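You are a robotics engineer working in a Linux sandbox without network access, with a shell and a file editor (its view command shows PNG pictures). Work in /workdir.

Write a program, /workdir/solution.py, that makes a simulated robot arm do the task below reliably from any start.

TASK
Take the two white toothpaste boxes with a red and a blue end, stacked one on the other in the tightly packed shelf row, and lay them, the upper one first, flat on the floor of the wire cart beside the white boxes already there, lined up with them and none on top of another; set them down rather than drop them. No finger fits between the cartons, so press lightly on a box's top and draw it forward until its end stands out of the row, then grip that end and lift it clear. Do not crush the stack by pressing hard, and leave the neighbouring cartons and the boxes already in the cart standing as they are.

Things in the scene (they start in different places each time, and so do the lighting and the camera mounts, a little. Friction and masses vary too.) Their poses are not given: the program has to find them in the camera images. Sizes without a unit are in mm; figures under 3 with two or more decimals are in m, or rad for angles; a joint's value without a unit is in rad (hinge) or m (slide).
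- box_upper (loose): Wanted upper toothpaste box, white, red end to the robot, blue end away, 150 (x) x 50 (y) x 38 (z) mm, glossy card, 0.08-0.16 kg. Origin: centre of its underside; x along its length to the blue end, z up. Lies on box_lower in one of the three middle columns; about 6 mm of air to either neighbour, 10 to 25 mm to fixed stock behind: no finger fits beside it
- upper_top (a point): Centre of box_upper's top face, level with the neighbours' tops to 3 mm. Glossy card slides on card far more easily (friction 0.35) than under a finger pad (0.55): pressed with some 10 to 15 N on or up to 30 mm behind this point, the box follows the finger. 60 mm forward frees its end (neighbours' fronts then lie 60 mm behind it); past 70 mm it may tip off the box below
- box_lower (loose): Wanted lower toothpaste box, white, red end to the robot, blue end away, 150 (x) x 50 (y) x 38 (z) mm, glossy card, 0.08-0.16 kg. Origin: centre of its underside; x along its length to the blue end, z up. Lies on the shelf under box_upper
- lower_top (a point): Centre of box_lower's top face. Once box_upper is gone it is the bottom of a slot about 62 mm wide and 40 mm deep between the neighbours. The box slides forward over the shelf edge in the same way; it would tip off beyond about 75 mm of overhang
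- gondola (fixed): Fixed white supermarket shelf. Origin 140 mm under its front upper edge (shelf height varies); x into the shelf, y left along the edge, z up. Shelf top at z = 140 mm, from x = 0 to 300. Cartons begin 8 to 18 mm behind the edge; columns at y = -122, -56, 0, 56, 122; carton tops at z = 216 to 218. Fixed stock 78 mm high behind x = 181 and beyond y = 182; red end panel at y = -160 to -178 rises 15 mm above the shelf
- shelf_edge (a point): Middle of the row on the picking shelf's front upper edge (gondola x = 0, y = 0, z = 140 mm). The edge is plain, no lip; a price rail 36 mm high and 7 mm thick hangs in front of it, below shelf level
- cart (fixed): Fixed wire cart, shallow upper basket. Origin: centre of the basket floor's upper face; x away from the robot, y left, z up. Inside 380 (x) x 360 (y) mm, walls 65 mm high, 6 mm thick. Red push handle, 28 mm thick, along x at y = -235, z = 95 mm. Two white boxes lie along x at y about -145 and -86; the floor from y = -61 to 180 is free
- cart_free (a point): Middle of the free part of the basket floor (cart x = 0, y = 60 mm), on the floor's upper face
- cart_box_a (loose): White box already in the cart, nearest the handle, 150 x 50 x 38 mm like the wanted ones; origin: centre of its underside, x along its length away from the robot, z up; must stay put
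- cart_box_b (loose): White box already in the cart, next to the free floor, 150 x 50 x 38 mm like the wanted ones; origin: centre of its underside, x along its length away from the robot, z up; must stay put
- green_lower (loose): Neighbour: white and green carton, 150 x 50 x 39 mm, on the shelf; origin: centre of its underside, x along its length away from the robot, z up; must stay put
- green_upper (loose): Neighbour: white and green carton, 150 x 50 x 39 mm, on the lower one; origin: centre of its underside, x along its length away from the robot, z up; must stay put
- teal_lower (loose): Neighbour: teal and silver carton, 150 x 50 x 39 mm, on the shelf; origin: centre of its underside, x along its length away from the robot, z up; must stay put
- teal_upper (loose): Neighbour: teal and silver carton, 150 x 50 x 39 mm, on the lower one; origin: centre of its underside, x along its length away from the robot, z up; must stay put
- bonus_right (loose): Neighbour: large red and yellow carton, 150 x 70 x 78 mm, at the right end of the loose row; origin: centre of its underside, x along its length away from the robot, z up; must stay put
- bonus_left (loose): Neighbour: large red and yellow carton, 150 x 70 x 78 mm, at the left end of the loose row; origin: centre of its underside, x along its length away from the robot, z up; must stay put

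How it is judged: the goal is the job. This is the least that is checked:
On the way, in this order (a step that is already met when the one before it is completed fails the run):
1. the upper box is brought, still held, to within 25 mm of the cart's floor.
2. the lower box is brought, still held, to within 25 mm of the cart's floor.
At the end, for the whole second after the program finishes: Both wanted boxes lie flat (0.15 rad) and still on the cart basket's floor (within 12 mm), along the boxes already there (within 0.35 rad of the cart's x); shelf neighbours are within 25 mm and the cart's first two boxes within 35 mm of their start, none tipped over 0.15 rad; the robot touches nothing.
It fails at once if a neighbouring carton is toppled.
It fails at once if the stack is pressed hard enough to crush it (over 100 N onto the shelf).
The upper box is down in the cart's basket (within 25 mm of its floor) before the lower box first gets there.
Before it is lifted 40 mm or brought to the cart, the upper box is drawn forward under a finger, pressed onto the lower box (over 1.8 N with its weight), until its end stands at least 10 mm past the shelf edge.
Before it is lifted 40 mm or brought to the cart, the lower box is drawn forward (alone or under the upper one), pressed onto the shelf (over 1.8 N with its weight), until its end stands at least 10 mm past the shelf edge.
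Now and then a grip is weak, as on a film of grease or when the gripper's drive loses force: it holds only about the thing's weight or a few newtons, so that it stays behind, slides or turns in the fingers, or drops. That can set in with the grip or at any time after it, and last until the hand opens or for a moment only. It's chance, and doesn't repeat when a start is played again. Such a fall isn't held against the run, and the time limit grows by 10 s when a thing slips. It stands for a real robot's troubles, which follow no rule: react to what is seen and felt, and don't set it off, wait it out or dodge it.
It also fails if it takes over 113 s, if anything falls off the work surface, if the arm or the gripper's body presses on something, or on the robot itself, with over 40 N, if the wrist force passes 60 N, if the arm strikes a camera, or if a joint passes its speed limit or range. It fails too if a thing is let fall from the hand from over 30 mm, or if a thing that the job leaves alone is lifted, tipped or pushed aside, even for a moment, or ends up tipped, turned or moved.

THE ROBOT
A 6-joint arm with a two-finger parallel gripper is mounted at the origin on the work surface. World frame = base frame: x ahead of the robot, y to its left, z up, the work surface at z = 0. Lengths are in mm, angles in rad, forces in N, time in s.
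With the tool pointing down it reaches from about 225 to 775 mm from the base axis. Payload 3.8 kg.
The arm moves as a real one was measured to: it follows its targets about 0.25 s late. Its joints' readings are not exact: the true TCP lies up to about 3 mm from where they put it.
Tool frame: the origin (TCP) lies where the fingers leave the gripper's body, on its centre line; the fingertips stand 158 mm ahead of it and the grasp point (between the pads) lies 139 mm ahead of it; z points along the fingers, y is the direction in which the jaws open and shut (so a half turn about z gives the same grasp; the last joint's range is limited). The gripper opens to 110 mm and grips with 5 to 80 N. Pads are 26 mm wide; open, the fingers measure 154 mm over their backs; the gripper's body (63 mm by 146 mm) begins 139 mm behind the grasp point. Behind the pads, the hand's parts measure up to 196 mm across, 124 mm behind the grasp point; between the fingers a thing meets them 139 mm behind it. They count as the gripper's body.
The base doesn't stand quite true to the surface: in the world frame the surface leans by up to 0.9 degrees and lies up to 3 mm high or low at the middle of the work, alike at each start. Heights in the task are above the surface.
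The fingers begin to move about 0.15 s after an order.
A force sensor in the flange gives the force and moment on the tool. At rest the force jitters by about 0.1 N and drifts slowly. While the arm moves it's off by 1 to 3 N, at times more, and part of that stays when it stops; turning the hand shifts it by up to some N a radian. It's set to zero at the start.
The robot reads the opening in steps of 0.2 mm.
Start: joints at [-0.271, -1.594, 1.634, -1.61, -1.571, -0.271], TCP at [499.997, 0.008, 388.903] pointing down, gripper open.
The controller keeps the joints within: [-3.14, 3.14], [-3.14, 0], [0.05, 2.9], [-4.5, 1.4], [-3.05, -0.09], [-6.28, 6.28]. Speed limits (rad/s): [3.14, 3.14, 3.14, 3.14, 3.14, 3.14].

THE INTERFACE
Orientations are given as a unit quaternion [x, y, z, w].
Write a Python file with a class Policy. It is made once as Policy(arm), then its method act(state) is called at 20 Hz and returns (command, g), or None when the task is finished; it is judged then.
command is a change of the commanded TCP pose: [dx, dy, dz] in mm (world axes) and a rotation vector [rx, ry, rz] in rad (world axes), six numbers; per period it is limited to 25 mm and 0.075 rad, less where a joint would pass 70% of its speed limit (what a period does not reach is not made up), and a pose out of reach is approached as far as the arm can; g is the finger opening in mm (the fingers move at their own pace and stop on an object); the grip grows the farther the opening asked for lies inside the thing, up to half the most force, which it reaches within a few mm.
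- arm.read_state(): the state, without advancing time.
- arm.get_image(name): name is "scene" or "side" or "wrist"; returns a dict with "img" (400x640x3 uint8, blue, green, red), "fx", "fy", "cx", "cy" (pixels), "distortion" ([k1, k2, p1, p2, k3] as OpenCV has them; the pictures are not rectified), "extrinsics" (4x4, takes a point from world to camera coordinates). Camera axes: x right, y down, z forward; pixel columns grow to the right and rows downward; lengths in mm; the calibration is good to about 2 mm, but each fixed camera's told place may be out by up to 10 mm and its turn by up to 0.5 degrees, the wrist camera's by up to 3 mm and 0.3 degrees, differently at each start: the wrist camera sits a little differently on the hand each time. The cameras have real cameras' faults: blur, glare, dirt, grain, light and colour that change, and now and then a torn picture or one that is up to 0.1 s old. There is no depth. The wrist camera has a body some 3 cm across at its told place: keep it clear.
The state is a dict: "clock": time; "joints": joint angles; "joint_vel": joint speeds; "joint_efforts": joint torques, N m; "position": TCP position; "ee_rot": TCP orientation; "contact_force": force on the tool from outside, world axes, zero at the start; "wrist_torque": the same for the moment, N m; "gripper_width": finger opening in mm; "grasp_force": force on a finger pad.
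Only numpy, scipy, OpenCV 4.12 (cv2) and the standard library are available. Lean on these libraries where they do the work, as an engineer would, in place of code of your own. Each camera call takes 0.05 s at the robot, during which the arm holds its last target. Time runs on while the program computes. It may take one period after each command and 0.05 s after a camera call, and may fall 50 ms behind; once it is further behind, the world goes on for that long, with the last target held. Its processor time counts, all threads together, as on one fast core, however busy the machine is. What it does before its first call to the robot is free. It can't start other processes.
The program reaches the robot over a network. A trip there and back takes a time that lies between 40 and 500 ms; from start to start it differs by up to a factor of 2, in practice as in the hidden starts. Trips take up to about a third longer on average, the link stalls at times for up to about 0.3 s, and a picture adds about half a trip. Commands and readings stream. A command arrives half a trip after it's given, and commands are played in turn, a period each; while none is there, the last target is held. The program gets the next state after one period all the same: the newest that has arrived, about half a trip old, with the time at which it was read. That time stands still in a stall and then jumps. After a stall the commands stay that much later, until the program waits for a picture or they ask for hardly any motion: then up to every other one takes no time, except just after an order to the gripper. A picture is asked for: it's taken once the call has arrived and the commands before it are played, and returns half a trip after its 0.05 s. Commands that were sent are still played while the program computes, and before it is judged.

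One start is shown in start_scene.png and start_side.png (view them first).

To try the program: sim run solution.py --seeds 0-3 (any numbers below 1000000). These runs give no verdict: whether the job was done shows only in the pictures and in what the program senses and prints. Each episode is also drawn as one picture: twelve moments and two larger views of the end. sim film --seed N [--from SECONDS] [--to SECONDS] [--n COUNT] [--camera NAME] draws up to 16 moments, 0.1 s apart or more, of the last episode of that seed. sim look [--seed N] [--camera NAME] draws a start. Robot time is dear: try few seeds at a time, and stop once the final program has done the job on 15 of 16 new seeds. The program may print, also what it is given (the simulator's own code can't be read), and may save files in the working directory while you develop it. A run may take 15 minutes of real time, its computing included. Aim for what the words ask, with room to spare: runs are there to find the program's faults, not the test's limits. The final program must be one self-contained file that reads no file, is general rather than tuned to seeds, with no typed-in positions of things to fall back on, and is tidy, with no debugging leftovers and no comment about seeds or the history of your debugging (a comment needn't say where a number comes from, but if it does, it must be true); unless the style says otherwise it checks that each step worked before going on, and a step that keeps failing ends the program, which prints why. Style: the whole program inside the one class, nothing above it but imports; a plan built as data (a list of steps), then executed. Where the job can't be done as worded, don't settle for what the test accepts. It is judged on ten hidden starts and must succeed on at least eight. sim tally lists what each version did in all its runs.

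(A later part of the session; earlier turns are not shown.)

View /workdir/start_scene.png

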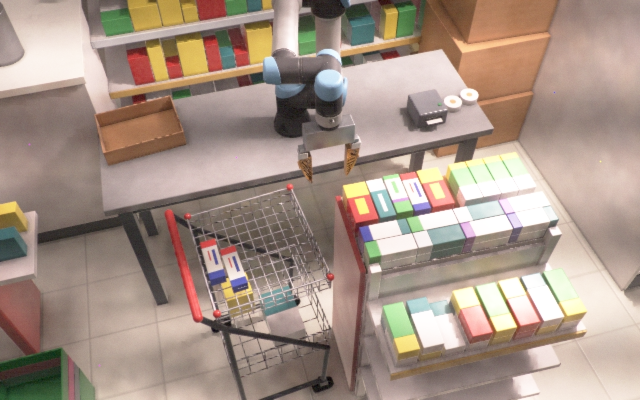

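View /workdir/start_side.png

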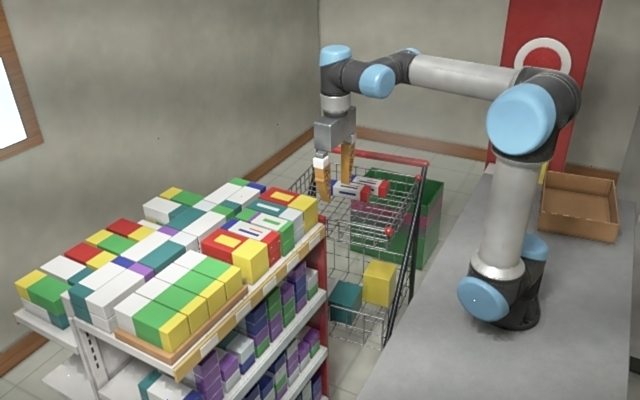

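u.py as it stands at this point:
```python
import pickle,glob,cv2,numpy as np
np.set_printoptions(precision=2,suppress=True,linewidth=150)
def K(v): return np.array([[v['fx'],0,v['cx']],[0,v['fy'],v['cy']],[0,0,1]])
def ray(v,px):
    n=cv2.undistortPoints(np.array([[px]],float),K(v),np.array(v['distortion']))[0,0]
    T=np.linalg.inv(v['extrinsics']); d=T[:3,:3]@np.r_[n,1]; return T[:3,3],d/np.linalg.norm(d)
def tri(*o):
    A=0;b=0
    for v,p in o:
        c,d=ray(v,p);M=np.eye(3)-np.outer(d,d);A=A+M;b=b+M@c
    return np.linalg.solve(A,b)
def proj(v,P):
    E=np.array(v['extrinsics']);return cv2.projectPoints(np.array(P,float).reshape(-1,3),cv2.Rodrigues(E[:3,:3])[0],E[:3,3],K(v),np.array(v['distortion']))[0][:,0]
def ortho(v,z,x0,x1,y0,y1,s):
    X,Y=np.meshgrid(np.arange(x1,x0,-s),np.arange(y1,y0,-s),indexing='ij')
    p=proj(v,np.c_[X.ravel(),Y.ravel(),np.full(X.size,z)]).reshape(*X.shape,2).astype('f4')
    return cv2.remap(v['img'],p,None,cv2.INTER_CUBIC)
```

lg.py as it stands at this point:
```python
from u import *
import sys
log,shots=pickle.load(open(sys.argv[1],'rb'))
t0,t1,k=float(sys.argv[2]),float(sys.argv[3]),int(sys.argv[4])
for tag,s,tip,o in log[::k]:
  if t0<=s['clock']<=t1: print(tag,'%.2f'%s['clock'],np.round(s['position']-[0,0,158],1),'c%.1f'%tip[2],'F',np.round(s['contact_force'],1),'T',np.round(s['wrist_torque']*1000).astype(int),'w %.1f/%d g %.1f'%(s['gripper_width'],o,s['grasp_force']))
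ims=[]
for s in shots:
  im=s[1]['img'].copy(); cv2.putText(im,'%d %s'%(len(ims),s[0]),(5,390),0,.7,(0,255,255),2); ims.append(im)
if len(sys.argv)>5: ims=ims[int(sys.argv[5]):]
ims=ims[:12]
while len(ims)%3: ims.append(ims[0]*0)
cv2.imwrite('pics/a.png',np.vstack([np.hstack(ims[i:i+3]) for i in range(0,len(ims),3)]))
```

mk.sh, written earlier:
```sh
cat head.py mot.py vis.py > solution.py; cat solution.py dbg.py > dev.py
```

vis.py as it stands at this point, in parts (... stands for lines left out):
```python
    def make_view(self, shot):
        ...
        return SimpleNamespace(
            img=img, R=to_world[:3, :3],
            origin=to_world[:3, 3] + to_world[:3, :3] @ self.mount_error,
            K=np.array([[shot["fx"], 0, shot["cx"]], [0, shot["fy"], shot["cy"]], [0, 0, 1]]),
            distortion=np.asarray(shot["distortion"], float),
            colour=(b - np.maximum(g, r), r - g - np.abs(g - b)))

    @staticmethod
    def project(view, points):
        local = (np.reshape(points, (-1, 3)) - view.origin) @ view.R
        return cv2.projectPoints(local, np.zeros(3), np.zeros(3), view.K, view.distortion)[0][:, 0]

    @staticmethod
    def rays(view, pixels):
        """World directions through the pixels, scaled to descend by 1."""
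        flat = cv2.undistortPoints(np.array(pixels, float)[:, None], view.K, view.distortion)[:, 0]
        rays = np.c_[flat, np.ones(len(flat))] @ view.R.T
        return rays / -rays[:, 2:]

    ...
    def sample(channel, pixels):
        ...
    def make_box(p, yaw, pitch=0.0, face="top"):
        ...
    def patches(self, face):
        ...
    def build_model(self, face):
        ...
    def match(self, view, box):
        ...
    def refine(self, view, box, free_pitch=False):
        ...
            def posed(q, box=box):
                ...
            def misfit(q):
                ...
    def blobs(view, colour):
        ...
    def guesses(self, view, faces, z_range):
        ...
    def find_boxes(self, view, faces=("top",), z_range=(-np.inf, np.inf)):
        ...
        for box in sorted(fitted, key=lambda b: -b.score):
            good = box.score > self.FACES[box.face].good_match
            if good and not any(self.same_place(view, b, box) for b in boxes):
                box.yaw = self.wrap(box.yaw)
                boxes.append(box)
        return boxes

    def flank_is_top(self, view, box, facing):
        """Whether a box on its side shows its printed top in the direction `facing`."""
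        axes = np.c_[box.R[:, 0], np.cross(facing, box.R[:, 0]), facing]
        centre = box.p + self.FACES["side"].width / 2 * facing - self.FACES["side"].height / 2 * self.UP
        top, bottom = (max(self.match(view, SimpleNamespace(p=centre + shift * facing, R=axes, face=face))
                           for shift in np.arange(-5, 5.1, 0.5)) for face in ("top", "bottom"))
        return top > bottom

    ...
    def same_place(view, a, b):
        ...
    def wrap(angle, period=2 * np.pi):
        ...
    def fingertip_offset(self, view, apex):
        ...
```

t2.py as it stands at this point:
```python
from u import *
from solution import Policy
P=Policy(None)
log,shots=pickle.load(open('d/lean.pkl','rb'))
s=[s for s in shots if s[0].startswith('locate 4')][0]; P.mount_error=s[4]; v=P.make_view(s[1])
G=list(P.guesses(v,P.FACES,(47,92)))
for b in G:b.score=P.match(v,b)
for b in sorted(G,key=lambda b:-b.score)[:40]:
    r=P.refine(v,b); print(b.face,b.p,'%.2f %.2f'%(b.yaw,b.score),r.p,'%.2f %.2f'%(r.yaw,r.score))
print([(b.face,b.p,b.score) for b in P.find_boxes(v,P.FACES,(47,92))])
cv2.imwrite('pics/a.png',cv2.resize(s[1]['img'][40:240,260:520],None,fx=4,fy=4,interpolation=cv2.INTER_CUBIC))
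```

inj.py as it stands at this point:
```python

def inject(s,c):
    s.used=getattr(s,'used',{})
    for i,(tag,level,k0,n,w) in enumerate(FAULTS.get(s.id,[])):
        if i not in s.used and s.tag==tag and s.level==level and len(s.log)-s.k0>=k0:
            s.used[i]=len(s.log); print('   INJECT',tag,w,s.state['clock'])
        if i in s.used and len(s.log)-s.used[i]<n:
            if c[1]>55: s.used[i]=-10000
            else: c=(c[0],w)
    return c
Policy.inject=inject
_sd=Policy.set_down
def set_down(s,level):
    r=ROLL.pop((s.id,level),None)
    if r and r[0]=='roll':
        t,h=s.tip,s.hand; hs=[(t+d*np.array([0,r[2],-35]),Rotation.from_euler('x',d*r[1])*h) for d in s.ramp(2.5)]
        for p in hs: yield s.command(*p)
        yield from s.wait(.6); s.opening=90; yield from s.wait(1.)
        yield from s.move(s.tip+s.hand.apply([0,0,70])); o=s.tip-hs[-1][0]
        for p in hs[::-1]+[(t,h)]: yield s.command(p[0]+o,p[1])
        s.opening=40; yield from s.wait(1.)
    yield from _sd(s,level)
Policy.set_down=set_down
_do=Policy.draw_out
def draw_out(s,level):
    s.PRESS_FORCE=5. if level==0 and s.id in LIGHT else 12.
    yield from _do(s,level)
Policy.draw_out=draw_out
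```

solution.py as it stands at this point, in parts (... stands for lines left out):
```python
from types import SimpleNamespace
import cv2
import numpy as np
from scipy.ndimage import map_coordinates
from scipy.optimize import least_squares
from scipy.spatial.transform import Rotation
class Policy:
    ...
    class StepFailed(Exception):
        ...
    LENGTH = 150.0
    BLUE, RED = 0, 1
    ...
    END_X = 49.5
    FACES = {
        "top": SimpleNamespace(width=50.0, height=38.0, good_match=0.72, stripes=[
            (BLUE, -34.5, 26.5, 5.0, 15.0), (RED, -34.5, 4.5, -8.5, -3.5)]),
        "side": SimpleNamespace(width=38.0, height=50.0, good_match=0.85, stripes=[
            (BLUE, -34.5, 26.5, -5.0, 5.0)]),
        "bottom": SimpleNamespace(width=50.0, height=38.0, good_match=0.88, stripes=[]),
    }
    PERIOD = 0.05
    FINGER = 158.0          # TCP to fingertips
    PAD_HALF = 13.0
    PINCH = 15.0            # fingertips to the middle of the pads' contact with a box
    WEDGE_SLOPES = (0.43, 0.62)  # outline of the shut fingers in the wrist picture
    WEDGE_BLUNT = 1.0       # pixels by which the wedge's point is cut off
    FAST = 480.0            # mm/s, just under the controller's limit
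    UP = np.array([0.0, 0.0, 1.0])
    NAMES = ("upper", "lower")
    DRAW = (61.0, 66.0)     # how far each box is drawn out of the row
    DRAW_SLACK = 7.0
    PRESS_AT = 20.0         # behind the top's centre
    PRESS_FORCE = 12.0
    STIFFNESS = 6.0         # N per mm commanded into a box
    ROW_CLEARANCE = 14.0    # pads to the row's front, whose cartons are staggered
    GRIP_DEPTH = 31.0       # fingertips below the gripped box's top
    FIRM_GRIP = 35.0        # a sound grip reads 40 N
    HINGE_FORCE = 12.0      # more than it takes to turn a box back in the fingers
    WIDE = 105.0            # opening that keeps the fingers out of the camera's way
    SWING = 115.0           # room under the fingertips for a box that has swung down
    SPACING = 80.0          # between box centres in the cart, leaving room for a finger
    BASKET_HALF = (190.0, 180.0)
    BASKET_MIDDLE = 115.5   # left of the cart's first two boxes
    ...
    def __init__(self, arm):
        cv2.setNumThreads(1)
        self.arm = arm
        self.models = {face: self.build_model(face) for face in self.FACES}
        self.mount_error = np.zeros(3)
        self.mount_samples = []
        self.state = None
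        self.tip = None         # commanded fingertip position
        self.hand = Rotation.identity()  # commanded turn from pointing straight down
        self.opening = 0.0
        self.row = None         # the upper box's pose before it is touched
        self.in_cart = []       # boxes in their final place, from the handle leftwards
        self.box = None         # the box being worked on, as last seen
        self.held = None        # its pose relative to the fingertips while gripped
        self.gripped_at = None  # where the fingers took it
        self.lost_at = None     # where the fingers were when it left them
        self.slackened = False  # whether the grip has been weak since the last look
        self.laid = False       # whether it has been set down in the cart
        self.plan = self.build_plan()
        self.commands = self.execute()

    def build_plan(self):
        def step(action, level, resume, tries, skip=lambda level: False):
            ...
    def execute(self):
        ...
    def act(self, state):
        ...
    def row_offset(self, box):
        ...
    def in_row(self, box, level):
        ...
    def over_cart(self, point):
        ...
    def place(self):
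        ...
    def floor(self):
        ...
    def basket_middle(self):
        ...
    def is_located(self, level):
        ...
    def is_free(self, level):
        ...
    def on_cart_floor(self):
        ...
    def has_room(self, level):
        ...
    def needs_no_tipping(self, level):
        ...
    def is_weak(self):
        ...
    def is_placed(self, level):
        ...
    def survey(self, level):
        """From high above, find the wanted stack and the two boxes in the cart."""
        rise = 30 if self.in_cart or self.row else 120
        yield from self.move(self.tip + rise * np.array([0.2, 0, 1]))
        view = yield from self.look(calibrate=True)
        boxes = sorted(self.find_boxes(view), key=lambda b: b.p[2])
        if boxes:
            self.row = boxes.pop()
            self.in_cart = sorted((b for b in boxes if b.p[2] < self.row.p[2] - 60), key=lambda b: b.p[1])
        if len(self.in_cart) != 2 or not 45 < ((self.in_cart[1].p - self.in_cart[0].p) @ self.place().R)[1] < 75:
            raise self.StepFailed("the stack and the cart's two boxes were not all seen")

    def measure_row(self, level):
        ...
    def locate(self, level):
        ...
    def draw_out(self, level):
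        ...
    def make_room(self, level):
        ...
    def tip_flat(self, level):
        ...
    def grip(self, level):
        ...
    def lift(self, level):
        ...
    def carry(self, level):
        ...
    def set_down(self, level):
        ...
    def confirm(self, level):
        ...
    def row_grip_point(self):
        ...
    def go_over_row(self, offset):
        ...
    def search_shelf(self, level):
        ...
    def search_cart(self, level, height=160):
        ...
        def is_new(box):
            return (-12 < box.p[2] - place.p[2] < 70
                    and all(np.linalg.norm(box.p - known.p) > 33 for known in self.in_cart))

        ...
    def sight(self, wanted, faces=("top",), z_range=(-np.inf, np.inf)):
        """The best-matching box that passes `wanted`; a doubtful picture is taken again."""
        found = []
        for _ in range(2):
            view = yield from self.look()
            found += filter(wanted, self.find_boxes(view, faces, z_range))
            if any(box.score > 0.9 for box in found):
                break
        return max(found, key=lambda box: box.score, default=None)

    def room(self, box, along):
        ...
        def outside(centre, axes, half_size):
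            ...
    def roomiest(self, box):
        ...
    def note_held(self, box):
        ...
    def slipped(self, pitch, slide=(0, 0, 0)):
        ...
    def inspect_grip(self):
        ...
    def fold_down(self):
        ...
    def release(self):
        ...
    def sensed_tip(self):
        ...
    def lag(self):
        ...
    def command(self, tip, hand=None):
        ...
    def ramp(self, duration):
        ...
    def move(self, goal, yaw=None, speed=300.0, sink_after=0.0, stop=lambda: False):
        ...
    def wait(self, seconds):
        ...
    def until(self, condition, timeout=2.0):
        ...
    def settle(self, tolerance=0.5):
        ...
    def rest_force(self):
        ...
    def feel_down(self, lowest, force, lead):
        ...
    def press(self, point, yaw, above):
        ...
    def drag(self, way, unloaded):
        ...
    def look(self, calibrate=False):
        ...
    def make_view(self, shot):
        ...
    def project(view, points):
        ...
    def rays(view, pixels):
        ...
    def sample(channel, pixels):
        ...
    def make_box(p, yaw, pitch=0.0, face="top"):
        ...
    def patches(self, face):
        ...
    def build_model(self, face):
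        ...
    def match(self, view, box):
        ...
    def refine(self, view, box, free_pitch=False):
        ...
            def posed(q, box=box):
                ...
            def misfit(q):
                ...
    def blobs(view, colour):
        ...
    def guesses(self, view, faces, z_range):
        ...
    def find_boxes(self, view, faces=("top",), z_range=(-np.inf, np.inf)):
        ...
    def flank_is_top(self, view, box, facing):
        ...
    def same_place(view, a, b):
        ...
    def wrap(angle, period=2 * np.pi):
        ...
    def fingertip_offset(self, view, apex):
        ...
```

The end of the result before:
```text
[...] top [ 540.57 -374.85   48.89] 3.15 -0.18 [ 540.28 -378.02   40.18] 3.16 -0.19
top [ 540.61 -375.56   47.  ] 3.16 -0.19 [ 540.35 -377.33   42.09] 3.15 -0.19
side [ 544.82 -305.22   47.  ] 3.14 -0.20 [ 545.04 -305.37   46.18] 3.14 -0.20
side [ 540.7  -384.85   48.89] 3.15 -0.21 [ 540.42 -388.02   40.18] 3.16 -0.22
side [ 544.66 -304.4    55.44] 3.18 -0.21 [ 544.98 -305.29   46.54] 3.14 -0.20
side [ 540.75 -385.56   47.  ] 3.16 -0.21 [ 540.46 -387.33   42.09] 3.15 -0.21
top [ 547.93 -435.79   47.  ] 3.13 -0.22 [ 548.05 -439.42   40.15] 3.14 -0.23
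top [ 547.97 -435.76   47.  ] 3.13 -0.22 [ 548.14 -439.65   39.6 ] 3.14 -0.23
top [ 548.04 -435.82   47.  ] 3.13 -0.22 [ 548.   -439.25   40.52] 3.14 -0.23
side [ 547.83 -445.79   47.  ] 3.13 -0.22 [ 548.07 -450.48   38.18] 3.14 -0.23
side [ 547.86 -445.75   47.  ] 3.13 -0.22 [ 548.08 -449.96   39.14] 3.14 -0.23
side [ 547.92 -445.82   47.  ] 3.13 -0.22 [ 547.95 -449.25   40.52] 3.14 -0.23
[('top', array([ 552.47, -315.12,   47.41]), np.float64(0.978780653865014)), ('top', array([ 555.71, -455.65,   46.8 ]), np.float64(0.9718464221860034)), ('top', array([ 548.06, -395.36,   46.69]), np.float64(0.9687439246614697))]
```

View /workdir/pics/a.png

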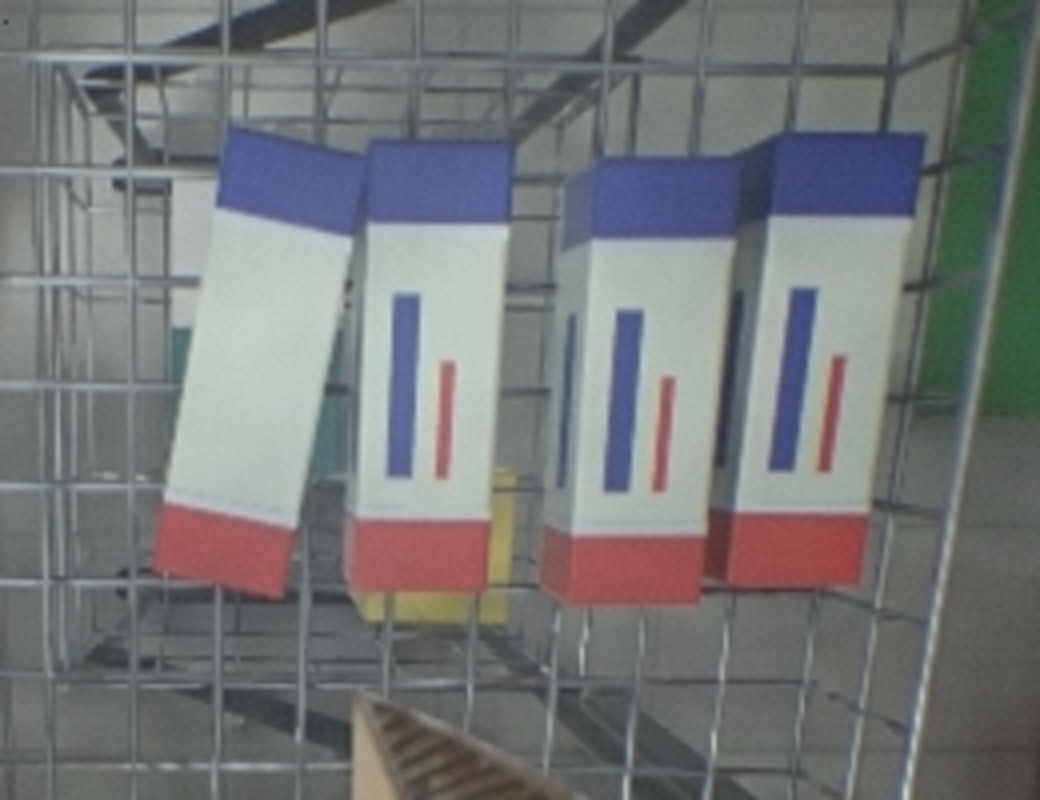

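```bash
cd /workdir; python3 - <<'E'
s=open('vis.py').read()
i=s.index('    @staticmethod\n    def blobs'); j=s.index('    def flank_is_top')
s=s[:i]+'''    def blobs(self, view):
        """Blue and red regions, cut at several saturations to cope with glare, each as
        (colour, ray to its middle, short and long side per unit of depth, heading)."""
        brightness = view.img.max(axis=2) + 20
        for colour, level in product((self.BLUE, self.RED), (0.08, 0.17, 0.28)):
            mask = (view.colour[colour] > level * brightness).astype(np.uint8)
            for outline in cv2.findContours(mask, cv2.RETR_LIST, cv2.CHAIN_APPROX_SIMPLE)[0]:
                if 15 < cv2.contourArea(outline) < 8000:
                    flat = np.float32(self.rays(view, outline[:, 0])[:, :2] * 1000)
                    corners = cv2.boxPoints(cv2.minAreaRect(flat)) / 1000
                    sides = sorted(np.diff(corners[:3], axis=0), key=np.linalg.norm)
                    size = np.linalg.norm(sides, axis=1) + 0.5 / view.K[0, 0]
                    yield colour, np.r_[corners.mean(0), -1], size, np.arctan2(sides[1][1], sides[1][0])

    def guesses(self, view, faces, z_range):
        """Level box poses that would explain a coloured region as one of the printed patches."""
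        for (seen, ray, size, heading), face in product(self.blobs(view), faces):
            for colour, x0, x1, y0, y1 in self.patches(face):
                short, long = sorted((x1 - x0, y1 - y0))
                depth = long / size[1]
                allowed = view.origin[2] - np.clip(view.origin[2] - depth, *z_range)
                if colour == seen and 0.6 < size[0] * depth / short < 1.7 and 0.6 < allowed / depth < 1.4:
                    for turn in np.array([0, np.pi]) + (x1 - x0 < y1 - y0) * np.pi / 2:
                        box = self.make_box(view.origin + allowed * ray, heading + turn, face=face)
                        box.p -= box.R @ [(x0 + x1) / 2, (y0 + y1) / 2, 0]
                        box.score = self.match(view, box)
                        yield box

    def margin(self, box):
        """By how much a match is good enough; a plainer face must match better to count."""
        return box.score - self.FACES[box.face].good_match

    def find_boxes(self, view, faces=("top",), z_range=(-np.inf, np.inf)):
        """All toothpaste boxes in sight, best match first."""
        fitted = []
        for box in sorted(self.guesses(view, faces, z_range), key=self.margin, reverse=True):
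            settled = any(f.score > 0.9 and f.face in ("top", box.face) and self.same_place(view, f, box)
                          for f in fitted)
            if box.score > 0.35 and not settled and len(fitted) < 14:
                level = self.refine(view, box)
                leaning = self.refine(view, level, free_pitch=True)
                fitted.append(leaning if abs(leaning.pitch) > 0.1 and leaning.score > level.score else level)
        boxes = []
        for box in sorted(fitted, key=self.margin, reverse=True):
            if self.margin(box) > 0 and not any(self.same_place(view, b, box) for b in boxes):
                box.yaw = self.wrap(box.yaw)
                boxes.append(box)
        return boxes

'''+s[j:]
open('vis.py','w').write(s)
s=open('head.py').read(); open('head.py','w').write('from itertools import product\n'+s)
s=open('mot.py').read(); s=s.replace("max(found, key=lambda box: box.score, default=None)","max(found, key=self.margin, default=None)"); open('mot.py','w').write(s)
E
sh mk.sh; cat > t3.py <<'E'
from u import *
import time
from solution import Policy
P=Policy(None)
for f in ['d/lean.pkl']+[f for f in sorted(glob.glob('d/r*')) if '11532' not in f]:
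  log,shots=pickle.load(open(f,'rb'));print(f)
  for s in shots[:15]:
    if s[0].split()[0] not in('survey','locate','confirm','make_room'): continue
    P.mount_error=s[4];t=time.process_time(); v=P.make_view(s[1])
    B=P.find_boxes(v) if s[0][0]=='s' else P.find_boxes(v,P.FACES,(47,92) if s[2][1]<-100 else (160,270))
    print(' ',s[0],'%.2f'%(time.process_time()-t),' '.join('%s%s%.2f'%(b.face[0],b.p.astype(int),b.score) for b in B))
E
python3 t3.py; (cat dev.py inj.py; echo "LIGHT=[];ROLL={(11532,1):('roll',1.1,-10),(9239,0):('roll',1.15,20)};FAULTS={}") | sed 's/r\[2\],-35/r[2],-60/' > devi.py; sim run devi.py --seeds 1-2 | grep -v held
```

```text
d/lean.pkl
  survey 1.7 0.19 t[603 265 201]0.97 t[ 557 -453   46]0.94 t[ 549 -392   46]0.93
  confirm 27.3 0.15 t[ 551 -315   47]0.98 t[ 546 -395   47]0.98 t[ 554 -456   46]0.98
  locate 31.1 0.19 t[549 257 162]0.98
  locate 48.9 0.14 t[ 552 -315   47]0.98 t[ 555 -455   46]0.97 t[ 548 -395   46]0.97 b[ 552 -251   48]0.99
  locate 49.3 0.17 t[ 552 -315   47]0.98 t[ 555 -455   46]0.97 t[ 548 -395   47]0.97 b[ 552 -251   48]0.99
  locate 52.5 0.11 
  locate 53.1 0.15 
  locate 54.9 0.19 s[ 554 -381   47]0.98 s[ 559 -297   52]0.97 s[ 562 -441   46]0.86
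  locate 55.4 0.21 t[ 555 -382   54]0.92 s[ 558 -303   46]0.97 s[ 556 -349   46]0.96 s[ 562 -439   48]0.86
d/r10112.pkl
  survey 2.0 0.14 t[634 264 231]0.98 t[ 541 -396   43]0.95 t[ 534 -458   41]0.94
  confirm 29.3 0.15 t[ 535 -396   45]0.99 t[ 528 -457   44]0.99 t[ 546 -316   45]0.99
  locate 34.5 0.28 t[577 268 193]0.80
  locate 37.2 0.29 t[577 268 193]0.80
  confirm 63.4 0.14 t[ 536 -396   44]0.99 t[ 548 -315   45]0.99 t[ 530 -457   43]0.98 t[ 553 -235   46]0.98
d/r7766.pkl
  survey 1.9 0.10 t[585 191 228]0.98 t[ 552 -395   47]0.95 t[ 538 -455   44]0.95
  locate 24.8 0.11 t[525 190 189]0.96
  locate 25.3 0.11 t[525 190 189]0.96
  locate 27.4 0.20 t[524 190 189]0.95 t[ 554 -395   45]0.94 t[ 540 -454   44]0.93 s[ 556 -359   41]0.95
  locate 27.9 0.20 t[524 190 189]0.94 t[ 554 -394   46]0.94 t[ 540 -454   44]0.93 s[ 554 -374   24]0.97
  locate 31.0 0.08 t[ 548 -397   48]0.98 t[ 534 -455   47]0.98
  locate 31.5 0.08 t[ 548 -397   48]0.98 t[ 534 -455   47]0.98
  locate 35.2 0.11 t[525 190 189]0.96
  locate 35.8 0.11 t[525 190 189]0.96
  locate 38.0 0.19 t[524 190 190]0.94 t[ 555 -384   57]0.94 t[ 540 -454   44]0.93 s[ 555 -370   28]0.97
  locate 38.5 0.20 t[524 190 190]0.94 t[ 554 -393   47]0.94 t[ 540 -450   47]0.94 s[ 555 -368   30]0.97
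  locate 41.6 0.08 t[ 548 -397   48]0.98 t[ 534 -455   47]0.98
d/r9239.pkl
  survey 1.8 0.08 t[ 546 -369   46]0.95 t[ 567 -430   44]0.95 t[592 243 227]0.92
  locate 18.0 0.05 t[536 248 226]0.99
  confirm 33.3 0.11 t[ 566 -428   45]0.99 t[ 544 -368   45]0.98 t[ 556 -291   46]0.98
  locate 37.1 0.06 t[537 248 188]0.91
  locate 48.7 0.12 t[ 557 -291   46]0.98 t[ 567 -429   44]0.98 t[ 545 -368   45]0.98 t[ 549 -225   47]0.97
  locate 58.5 0.12 t[ 567 -429   45]0.98 t[ 545 -368   46]0.97 t[ 557 -292   46]0.97 t[ 568 -174   47]0.97
  confirm 76.8 0.12 t[ 567 -428   44]0.99 t[ 545 -368   46]0.99 t[ 557 -291   45]0.99 t[ 565 -211   47]0.98
d/r9826.pkl
  survey 1.9 0.09 t[609 130 194]0.96 t[ 633 -348   48]0.95 t[ 580 -409   45]0.94
  confirm 29.2 0.15 t[ 631 -350   46]0.98 t[ 631 -267   48]0.97 t[ 578 -412   45]0.90
  locate 32.9 0.35 t[614 131 156]0.94
  locate 58.9 0.33 t[548 136 159]0.97
  confirm 74.6 0.14 t[ 632 -350   46]0.99 t[ 632 -266   47]0.98 t[ 579 -411   45]0.97 t[ 627 -187   50]0.97
seed 1: ran (69.09 s, 0.54 s of it while the program computed)
  peaks (forces smoothed over 0.04 s; joint_speed as a share of its limit): {'wrist_N': 12.35, 'joint_speed': 0.3}
  printed:
    id 11532
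    2.1 survey 0 Fmax 1 gmin 0 (array([ 558.8, -456. ,   45.7]), -0.004, 0.94) (array([ 551.3, -395.4,   46.4]), 0.021, 0.93)
    4.7 measure_row 0 Fmax 1 gmin 0 top [608.9 265.1 200.8] [0. 0. 0.] 0.107 0.00 sc 0.97 [array([ 2.5, -1.7,  0. ]), array([ 1.3, -2.1,  0. ])]
    13.4 draw_out 0 Fmax 13 gmin 0 top [548.7 257.4 199.2] [-60.6  -1.3  -1.6] 0.112 0.00 sc 0.99
    15.5 grip 0 Fmax 2 gmin 0
    17.7 lift 0 Fmax 1 gmin 40
    19.7 carry 0 Fmax 0 gmin 40
    25.5 set_down 0 Fmax 12 gmin 40
    27.6 confirm 0 Fmax 1 gmin 99 (array([ 551.3, -395.4,   46.4]), 0.021, 0.93) (array([ 551.1, -315.1,   47.6]), 0.007, 0.98)
    31.5 locate 1 Fmax 2 gmin 99 top [549.2 257.4 162.7] [-60.2  -1.2 -38.1] 0.112 0.00 sc 0.98
    34.5 grip 1 Fmax 2 gmin 0
    36.8 lift 1 Fmax 1 gmin 40
    38.5 carry 1 Fmax 1 gmin 40
    47.4 set_down 1 Fmax 0 gmin 0
    47.4 s: set_down (lower box) failed: the box fell from the fingers; trying again
    49.4 locate 1 Fmax 1 gmin 0 top [ 558.1 -223.7   49.4] [-102.5 -480.6 -151.4] -0.020 0.00 sc 0.98
    57.1 grip 1 Fmax 2 gmin 0
    59.3 lift 1 Fmax 1 gmin 40
    59.6 carry 1 Fmax 1 gmin 40
    65.3 set_down 1 Fmax 12 gmin 40
    67.6 confirm 1 Fmax 2 gmin 99 (array([ 551.1, -315.1,   47.6]), 0.007, 0.98) (array([ 550.6, -234.3,   48.2]), 0.009, 0.98)
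    Both boxes lie in the cart.
seed 2: ran (69.86 s, 0.28 s of it while the program computed)
  peaks (forces smoothed over 0.04 s; joint_speed as a share of its limit): {'wrist_N': 15.3, 'joint_speed': 0.29}
  printed:
    id 9239
    2.2 survey 0 Fmax 1 gmin 0 (array([ 569.7, -430.9,   44.4]), -0.081, 0.95) (array([ 548. , -370.3,   45.7]), -0.125, 0.95)
    4.5 measure_row 0 Fmax 1 gmin 0 top [597.2 245.5 226.1] [0. 0. 0.] -0.073 0.00 sc 0.99 [array([ 0.4, -1.9,  0. ]), array([-0.4, -1.9,  0. ])]
    13.3 draw_out 0 Fmax 13 gmin 0 top [536.6 249.2 225.5] [-60.7  -0.6  -0.6] -0.071 0.00 sc 0.95
    15.5 grip 0 Fmax 2 gmin 0
    17.7 lift 0 Fmax 1 gmin 40
    19.6 carry 0 Fmax 1 gmin 40
    28.4 set_down 0 Fmax 0 gmin 0
    28.4 s: set_down (upper box) failed: the box fell from the fingers; trying again
    30.6 locate 0 Fmax 1 gmin 0 top [ 561.4 -252.8   47. ] [   0.4 -499.6 -179.1] 0.020 0.00 sc 0.97
    38.6 grip 0 Fmax 1 gmin 0
    40.7 lift 0 Fmax 1 gmin 40
    41.2 carry 0 Fmax 0 gmin 40
    47.0 set_down 0 Fmax 11 gmin 40
    49.3 confirm 0 Fmax 1 gmin 99 (array([ 548. , -370.3,   45.7]), -0.125, 0.95) (array([ 556.6, -290.4,   46.3]), -0.098, 0.98)
    53.2 locate 1 Fmax 2 gmin 99 top [537.1 249.  188.4] [-60.2  -0.8 -37.7] -0.068 0.00 sc 0.91
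    56.1 grip 1 Fmax 2 gmin 0
    58.5 lift 1 Fmax 1 gmin 40
    60.2 carry 1 Fmax 0 gmin 40
    66.2 set_down 1 Fmax 15 gmin 40
    68.3 confirm 1 Fmax 0 gmin 99 (array([ 556.6, -290.4,   46.3]), -0.098, 0.98) (array([ 565.6, -211.1,   46.9]), -0.104, 0.99)
    Both boxes lie in the cart.
seed 1 drawn, picture: /workdir/pics/film_23_1.png
seed 2 drawn, picture: /workdir/pics/film_23_2.png
2 run
```

```bash
cd /workdir; python3 - <<'E'
s=open('mot.py').read()
def rep(a,b):
    global s
    assert s.count(a)==1,(s.count(a),a)
    s=s.replace(a,b)
rep("np.linalg.norm(box.p - known.p) > 33","np.linalg.norm((box.p - known.p) * [1, 1, 1.3]) > 41")
rep('''        if len(self.in_cart) != 2 or not 45 < ((self.in_cart[1].p - self.in_cart[0].p) @ self.place().R)[1] < 75:
            raise self.StepFailed("the stack and the cart's two boxes were not all seen")
''','''        if len(self.in_cart) != 2:
            raise self.StepFailed("the stack and the cart's two boxes were not all seen")
        _, apart, uneven = (self.in_cart[1].p - self.in_cart[0].p) @ self.place().R
        if not 48 < apart < 72 or abs(uneven) > 7:
            raise self.StepFailed("the cart's two boxes were not seen side by side")
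''')
rep('''        rise = 30 if self.in_cart or self.row else 120
        yield from self.move(self.tip + rise * np.array([0.2, 0, 1]))
''','''        self.surveys += 1
        yield from self.move(self.tip + (120 if self.surveys == 1 else 25) * np.array([0.2, 0, 1]))
''')
rep("        self.row = None         #","        self.surveys = 0\n        self.row = None         #")
open('mot.py','w').write(s)
E
sh mk.sh;(cat dev.py inj.py; echo "LIGHT=[];ROLL={(11532,1):('roll',1.15,0)};FAULTS={}") | sed 's/r\[2\],-35/r[2],-88/;s/s.opening=90/s.opening=66/' > devi.py; sim run devi.py --seeds 1 | tail -22
```

```text
    27.4 set_down 0 Fmax 19 gmin 40
    29.6 confirm 0 Fmax 1 gmin 99 (array([ 551.3, -395.4,   46.4]), 0.021, 0.93) (array([ 551.7, -315.6,   47. ]), 0.012, 0.98)
    33.5 locate 1 Fmax 2 gmin 99 top [549.2 257.5 162.7] [-60.2  -1.2 -38.1] 0.111 0.00 sc 0.98
       held [41.8  0.  31. ] 0.000 sc 0.98
    36.5 grip 1 Fmax 2 gmin 0
       held [42.   0.1 30.1] 0.011 sc 0.98
    38.8 lift 1 Fmax 2 gmin 40
    40.5 carry 1 Fmax 0 gmin 40
    49.3 set_down 1 Fmax 0 gmin 0
    49.3 s: set_down (lower box) failed: the box fell from the fingers; trying again
    51.4 locate 1 Fmax 1 gmin 0 top [ 561.  -214.7   49.4] [ -98.7 -472.  -151.4] -0.013 0.00 sc 0.97
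       held [ 5.  0. 31.] 0.000 sc 0.97
    59.1 grip 1 Fmax 2 gmin 0
       held [ 5.4  0.2 29.1] -0.002 sc 0.97
    61.3 lift 1 Fmax 1 gmin 40
    61.7 carry 1 Fmax -0 gmin 40
       held [ 5.5  0.2 29.4] -0.008 sc 0.98
    67.4 set_down 1 Fmax 13 gmin 40
    69.7 confirm 1 Fmax 2 gmin 99 (array([ 551.7, -315.6,   47. ]), 0.012, 0.98) (array([ 551.4, -234.9,   48.5]), 0.01, 0.98)
    Both boxes lie in the cart.
seed 1 drawn, picture: /workdir/pics/film_24_1.png
1 run
```

```bash
cd /workdir; python3 lg.py d/r11532.pkl 19 27.5 8 | cut -c1-140; (cat dev.py inj.py; echo "LIGHT=[];ROLL={(11532,1):('roll',1.45,0)};FAULTS={}") | sed 's/r\[2\],-35/r[2],-15/' > devi.py; sim run devi.py --seeds 1 | grep -v held
```

```text
carry 19.14 [512.6 -76.6 313.4] c235.6 F [ 0.4 -0.7 -0.9] T [-38  37 -23] w 47.8/40 g 40.0
carry 19.54 [ 512.  -229.6  249.9] c165.0 F [ 0.1 -1.4 -1.1] T [-153   61  -13] w 47.8/40 g 40.0
set_down 19.93 [ 509.9 -303.1  176.8] c161.4 F [ 0.1 -0.7 -2.1] T [-148   51   -5] w 47.8/40 g 40.0
set_down 20.33 [ 509.2 -315.2  162. ] c161.4 F [ 0.2  0.6 -1.9] T [-15  39 -11] w 47.8/40 g 40.0
set_down 21.05 [ 509.1 -315.8  161.3] c158.2 F [ 0.4  0.1 -1.1] T [-3 52 -3] w 47.8/40 g 40.0
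set_down 21.45 [ 512.  -316.1  158.9] c126.5 F [ 0.1  0.5 -0.4] T [-3 37 -5] w 47.8/40 g 40.0
set_down 21.84 [ 512.5 -316.2  134.2] c80.7 F [ 0.3  0.7 -0.1] T [ 10  57 -20] w 47.8/40 g 40.0
set_down 22.25 [ 512.6 -316.3   89.9] c45.9 F [ 1.1  0.3 -0.6] T [-8 53 11] w 47.8/40 g 40.0
set_down 22.65 [ 512.5 -316.1   52.4] c39.2 F [-0.  -0.  -0.8] T [-5 53 -6] w 47.8/40 g 40.0
set_down 23.02 [ 511.3 -316.1   40.5] c30.4 F [ 0.3  1.2 -0.6] T [  7  56 -11] w 47.8/40 g 40.0
set_down 23.46 [ 506.1 -316.1   31.9] c27.3 F [-0.   0.7 -0.8] T [ 18 186   1] w 47.8/40 g 40.0
set_down 23.86 [ 508.9 -316.1   27.6] c25.8 F [0.3 0.3 0. ] T [49 11 18] w 47.8/40 g 40.0
set_down 24.26 [ 509.2 -316.1   26.2] c23.4 F [-0.2  0.4  1.2] T [ 61 -37  -5] w 47.8/40 g 40.0
set_down 24.66 [ 509.3 -316.2   24. ] c21.0 F [-0.1  0.5  1.7] T [ 46 -86   0] w 47.8/40 g 40.0
set_down 25.06 [ 509.3 -316.2   21.8] c18.9 F [-0.4  0.6  2.9] T [  60 -137   -1] w 47.8/40 g 40.0
set_down 25.44 [ 509.3 -316.2   19.8] c16.8 F [-0.6  0.5  4.7] T [  63 -178   -9] w 47.8/40 g 40.0
set_down 25.86 [ 509.4 -316.3   17.7] c14.7 F [-0.7  0.8  5.3] T [  81 -240   -2] w 47.8/40 g 40.0
set_down 26.26 [ 509.4 -316.3   15.7] c13.4 F [-1.2  0.6  7.4] T [ 177 -146   21] w 47.8/40 g 40.0
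set_down 26.64 [ 509.6 -316.5   15.4] c15.2 F [-2.   0.9 15.8] T [583  78  63] w 47.8/60 g 40.1
set_down 27.05 [ 509.2 -316.1   15.1] c25.1 F [0.3 0.2 0.5] T [ 2 -1 -7] w 60.0/60 g 0.0
confirm 27.44 [ 509.2 -316.1   17.4] c62.5 F [-0.2  0.6 -0.7] T [ 9  8 -7] w 60.0/60 g 0.0
seed 1: stopped at 113.01 s: out of time (113.01 s, 0.97 s of it while the program computed)
  peaks (forces smoothed over 0.04 s; joint_speed as a share of its limit): {'wrist_N': 12.18, 'joint_speed': 0.33}
  printed:
    id 11532
    2.1 survey 0 Fmax 1 gmin 0 (array([ 558.8, -456. ,   45.7]), -0.004, 0.94) (array([ 551.3, -395.4,   46.4]), 0.021, 0.93)
    4.6 measure_row 0 Fmax 2 gmin 0 top [608.9 265.1 200.8] [0. 0. 0.] 0.106 0.00 sc 0.97 [array([ 2.5, -1.7,  0. ]), array([ 1.3, -2.1,  0. ])]
    13.4 draw_out 0 Fmax 13 gmin 0 top [548.7 257.4 199.2] [-60.6  -1.3  -1.6] 0.114 0.00 sc 0.99
    15.7 grip 0 Fmax 2 gmin 0
    17.9 lift 0 Fmax 1 gmin 40
    19.8 carry 0 Fmax 0 gmin 40
    25.7 set_down 0 Fmax 12 gmin 40
    27.8 confirm 0 Fmax 1 gmin 99 (array([ 551.3, -395.4,   46.4]), 0.021, 0.93) (array([ 551.4, -315.1,   47.2]), 0.008, 0.98)
    31.6 locate 1 Fmax 2 gmin 99 top [549.1 257.5 162.6] [-60.2  -1.2 -38.2] 0.111 0.00 sc 0.98
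    34.6 grip 1 Fmax 2 gmin 0
    36.9 lift 1 Fmax 1 gmin 40
    38.6 carry 1 Fmax 2 gmin 40
    47.4 set_down 1 Fmax 0 gmin 0
    47.4 s: set_down (lower box) failed: the box fell from the fingers; trying again
    49.7 locate 1 Fmax 1 gmin 0 bottom [ 596.  -216.8   43.4] [ -63.9 -477.8 -157.4] 1.146 0.00 sc 0.99
    59.1 grip 1 Fmax 2 gmin 0
    59.1 s: grip (lower box) failed: poor grip (5 N at 50 mm); trying again
    62.6 locate 1 Fmax 1 gmin 99 bottom [ 597.7 -217.3   43.8] [ -62.2 -478.5 -157. ] 1.184 0.00 sc 0.99
    71.0 grip 1 Fmax 3 gmin 0
    76.0 lift 1 Fmax 1 gmin 40
    76.0 s: lift (lower box) failed: the box slipped in the fingers; trying again
    79.4 locate 1 Fmax 1 gmin 99 bottom [ 599.8 -217.9   43.6] [ -60.2 -479.3 -157.2] 1.191 0.00 sc 0.99
    88.4 grip 1 Fmax 2 gmin 0
    93.2 lift 1 Fmax 1 gmin 40
    93.2 s: lift (lower box) failed: the box slipped in the fingers; trying again
    96.7 locate 1 Fmax 1 gmin 99 bottom [ 602.2 -218.3   43.6] [ -57.9 -480.  -157.2] 1.201 0.00 sc 0.99
    105.1 grip 1 Fmax 2 gmin 0
    109.9 lift 1 Fmax 1 gmin 40
    109.9 s: lift (lower box) failed: the box slipped in the fingers; trying again
    112.9 locate 1 Fmax 2 gmin 99
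seed 1 drawn, picture: /workdir/pics/film_25_1.png
1 run
```

```bash
cd /workdir; cp d/r11532.pkl d/bot.pkl; python3 lg.py d/bot.pkl 67 76 8 9 | cut -c1-140; cat > t4.py <<'E'
from u import *
from solution import Policy
P=Policy(None)
log,shots=pickle.load(open('d/bot.pkl','rb'))
for s in shots:
  if s[0].startswith('lift'):
    P.mount_error=s[4]; v=P.make_view(s[1]); h=s[5]
    b=P.make_box(s[2]+s[3].apply(h.p),s[3].as_rotvec()[2],h.pitch,h.face); r=P.refine(v,b,True)
    print(s[0],h.p,P.match(v,b),s[3].inv().apply(r.p-s[2]),r.pitch,r.score)
E
python3 t4.py
```

View /workdir/pics/a.png

```text
grip 67.10 [ 595.8 -221.9   42.2] c37.9 F [2.1 6.6 1. ] T [  6 -17 -42] w 66.1/66 g 0.0
grip 67.49 [ 595.8 -221.9   38.7] c34.3 F [2.3 6.3 0.8] T [ 25  -4 -44] w 66.1/66 g 0.0
grip 67.90 [ 595.8 -221.9   35. ] c30.8 F [2.5 7.  0.6] T [ 24   8 -38] w 66.1/66 g 0.0
grip 68.30 [ 595.8 -221.9   31.5] c27.2 F [2.8 6.8 0.3] T [ 23  -9 -39] w 66.1/66 g 0.0
grip 68.71 [ 595.8 -221.9   27.9] c23.6 F [2.2 6.1 0.5] T [ 32 -13 -40] w 66.1/66 g 0.0
grip 69.08 [ 595.8 -221.9   24.6] c20.1 F [2.4 6.  0.9] T [ 15  -9 -40] w 66.1/66 g 0.0
grip 69.51 [ 595.8 -221.9   20.7] c16.5 F [2.  6.7 0.9] T [ 11   0 -29] w 66.1/66 g 0.0
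grip 69.91 [ 595.8 -221.9   17.1] c12.9 F [1.4 6.7 0.5] T [ 20  -1 -52] w 66.1/66 g 0.0
grip 70.29 [ 595.8 -221.9   13.8] c12.8 F [2.9 6.7 1. ] T [ 11 -10 -38] w 66.1/66 g 0.0
grip 70.70 [ 595.8 -221.9   12.8] c12.8 F [2.5 6.4 0. ] T [ 28 -17 -31] w 61.2/40 g 0.0
lift 71.11 [ 595.8 -221.9   12.7] c19.8 F [2.7 6.7 0.2] T [ 37 -30 -29] w 47.8/40 g 39.8
lift 71.50 [ 595.7 -221.9   17.5] c26.8 F [ 2.5  7.4 -1.7] T [ 37 -25 -56] w 47.8/40 g 39.8
lift 71.91 [ 595.8 -221.9   26.1] c26.8 F [ 2.4  7.1 -0.6] T [ 26 -14 -51] w 47.8/40 g 39.8
lift 72.92 [ 595.8 -221.9   26.6] c26.0 F [ 2.9  7.1 -0.7] T [ 24 -20 -39] w 47.8/40 g 39.8
lift 73.34 [ 595.8 -221.9   25.8] c22.8 F [ 2.6  6.9 -1.4] T [ 26 -12 -31] w 47.8/40 g 39.8
lift 73.69 [ 595.7 -221.9   23.4] c19.6 F [ 2.9  6.8 -1.3] T [ 36 -23 -31] w 47.8/40 g 39.8
lift 74.14 [ 595.8 -221.9   20.3] c16.6 F [ 2.8  7.2 -1. ] T [ 29 -17 -31] w 47.8/40 g 39.8
lift 74.54 [ 595.8 -221.9   17.5] c13.6 F [ 2.3  6.7 -1.4] T [ 26 -16 -53] w 47.8/40 g 39.8
lift 74.94 [ 595.7 -221.9   14.4] c12.8 F [2.5 6.5 0.1] T [ 17 -11 -34] w 47.8/40 g 39.8
lift 75.34 [ 595.8 -221.9   12.8] c12.8 F [ 2.5  6.9 -0.3] T [ 29  21 -31] w 47.8/60 g 39.8
lift 75.73 [ 595.8 -221.9   12.8] c42.6 F [2.8 6.9 0.9] T [ 22  -7 -40] w 60.0/60 g 0.0
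lift 16.6 [41.38 -0.   31.  ] 0.9785110758876181 [41.47  0.1  31.83] 0.003785150004344941 0.9777149760856095
lift 35.6 [41.79 -0.   31.  ] 0.9840792407817445 [41.95  0.03 30.56] 0.0055280854837213445 0.9837993351204173
lift 72.0 [ 5. -0. 31.] 0.0 [ 2.39  0.29 32.52] -0.07410078506225683 0.0
lift 72.4 [ 5. -0. 31.] 0.0 [ 2.24  0.45 32.7 ] -0.059201374802883164 0.0
lift 89.3 [ 5.  0. 31.] 0.0 [ 2.42  0.18 32.32] -0.08315192899786783 0.0
lift 89.7 [ 5.  0. 31.] 0.0 [ 2.41  0.41 31.37] -0.08617609742426162 0.0
lift 106.1 [ 5. -0. 31.] 0.0 [ 2.32  0.03 30.61] -0.10153328190252804 0.0
lift 106.5 [ 5. -0. 31.] 0.0 [ 2.1   0.16 33.32] -0.04444153029366772 0.0
```

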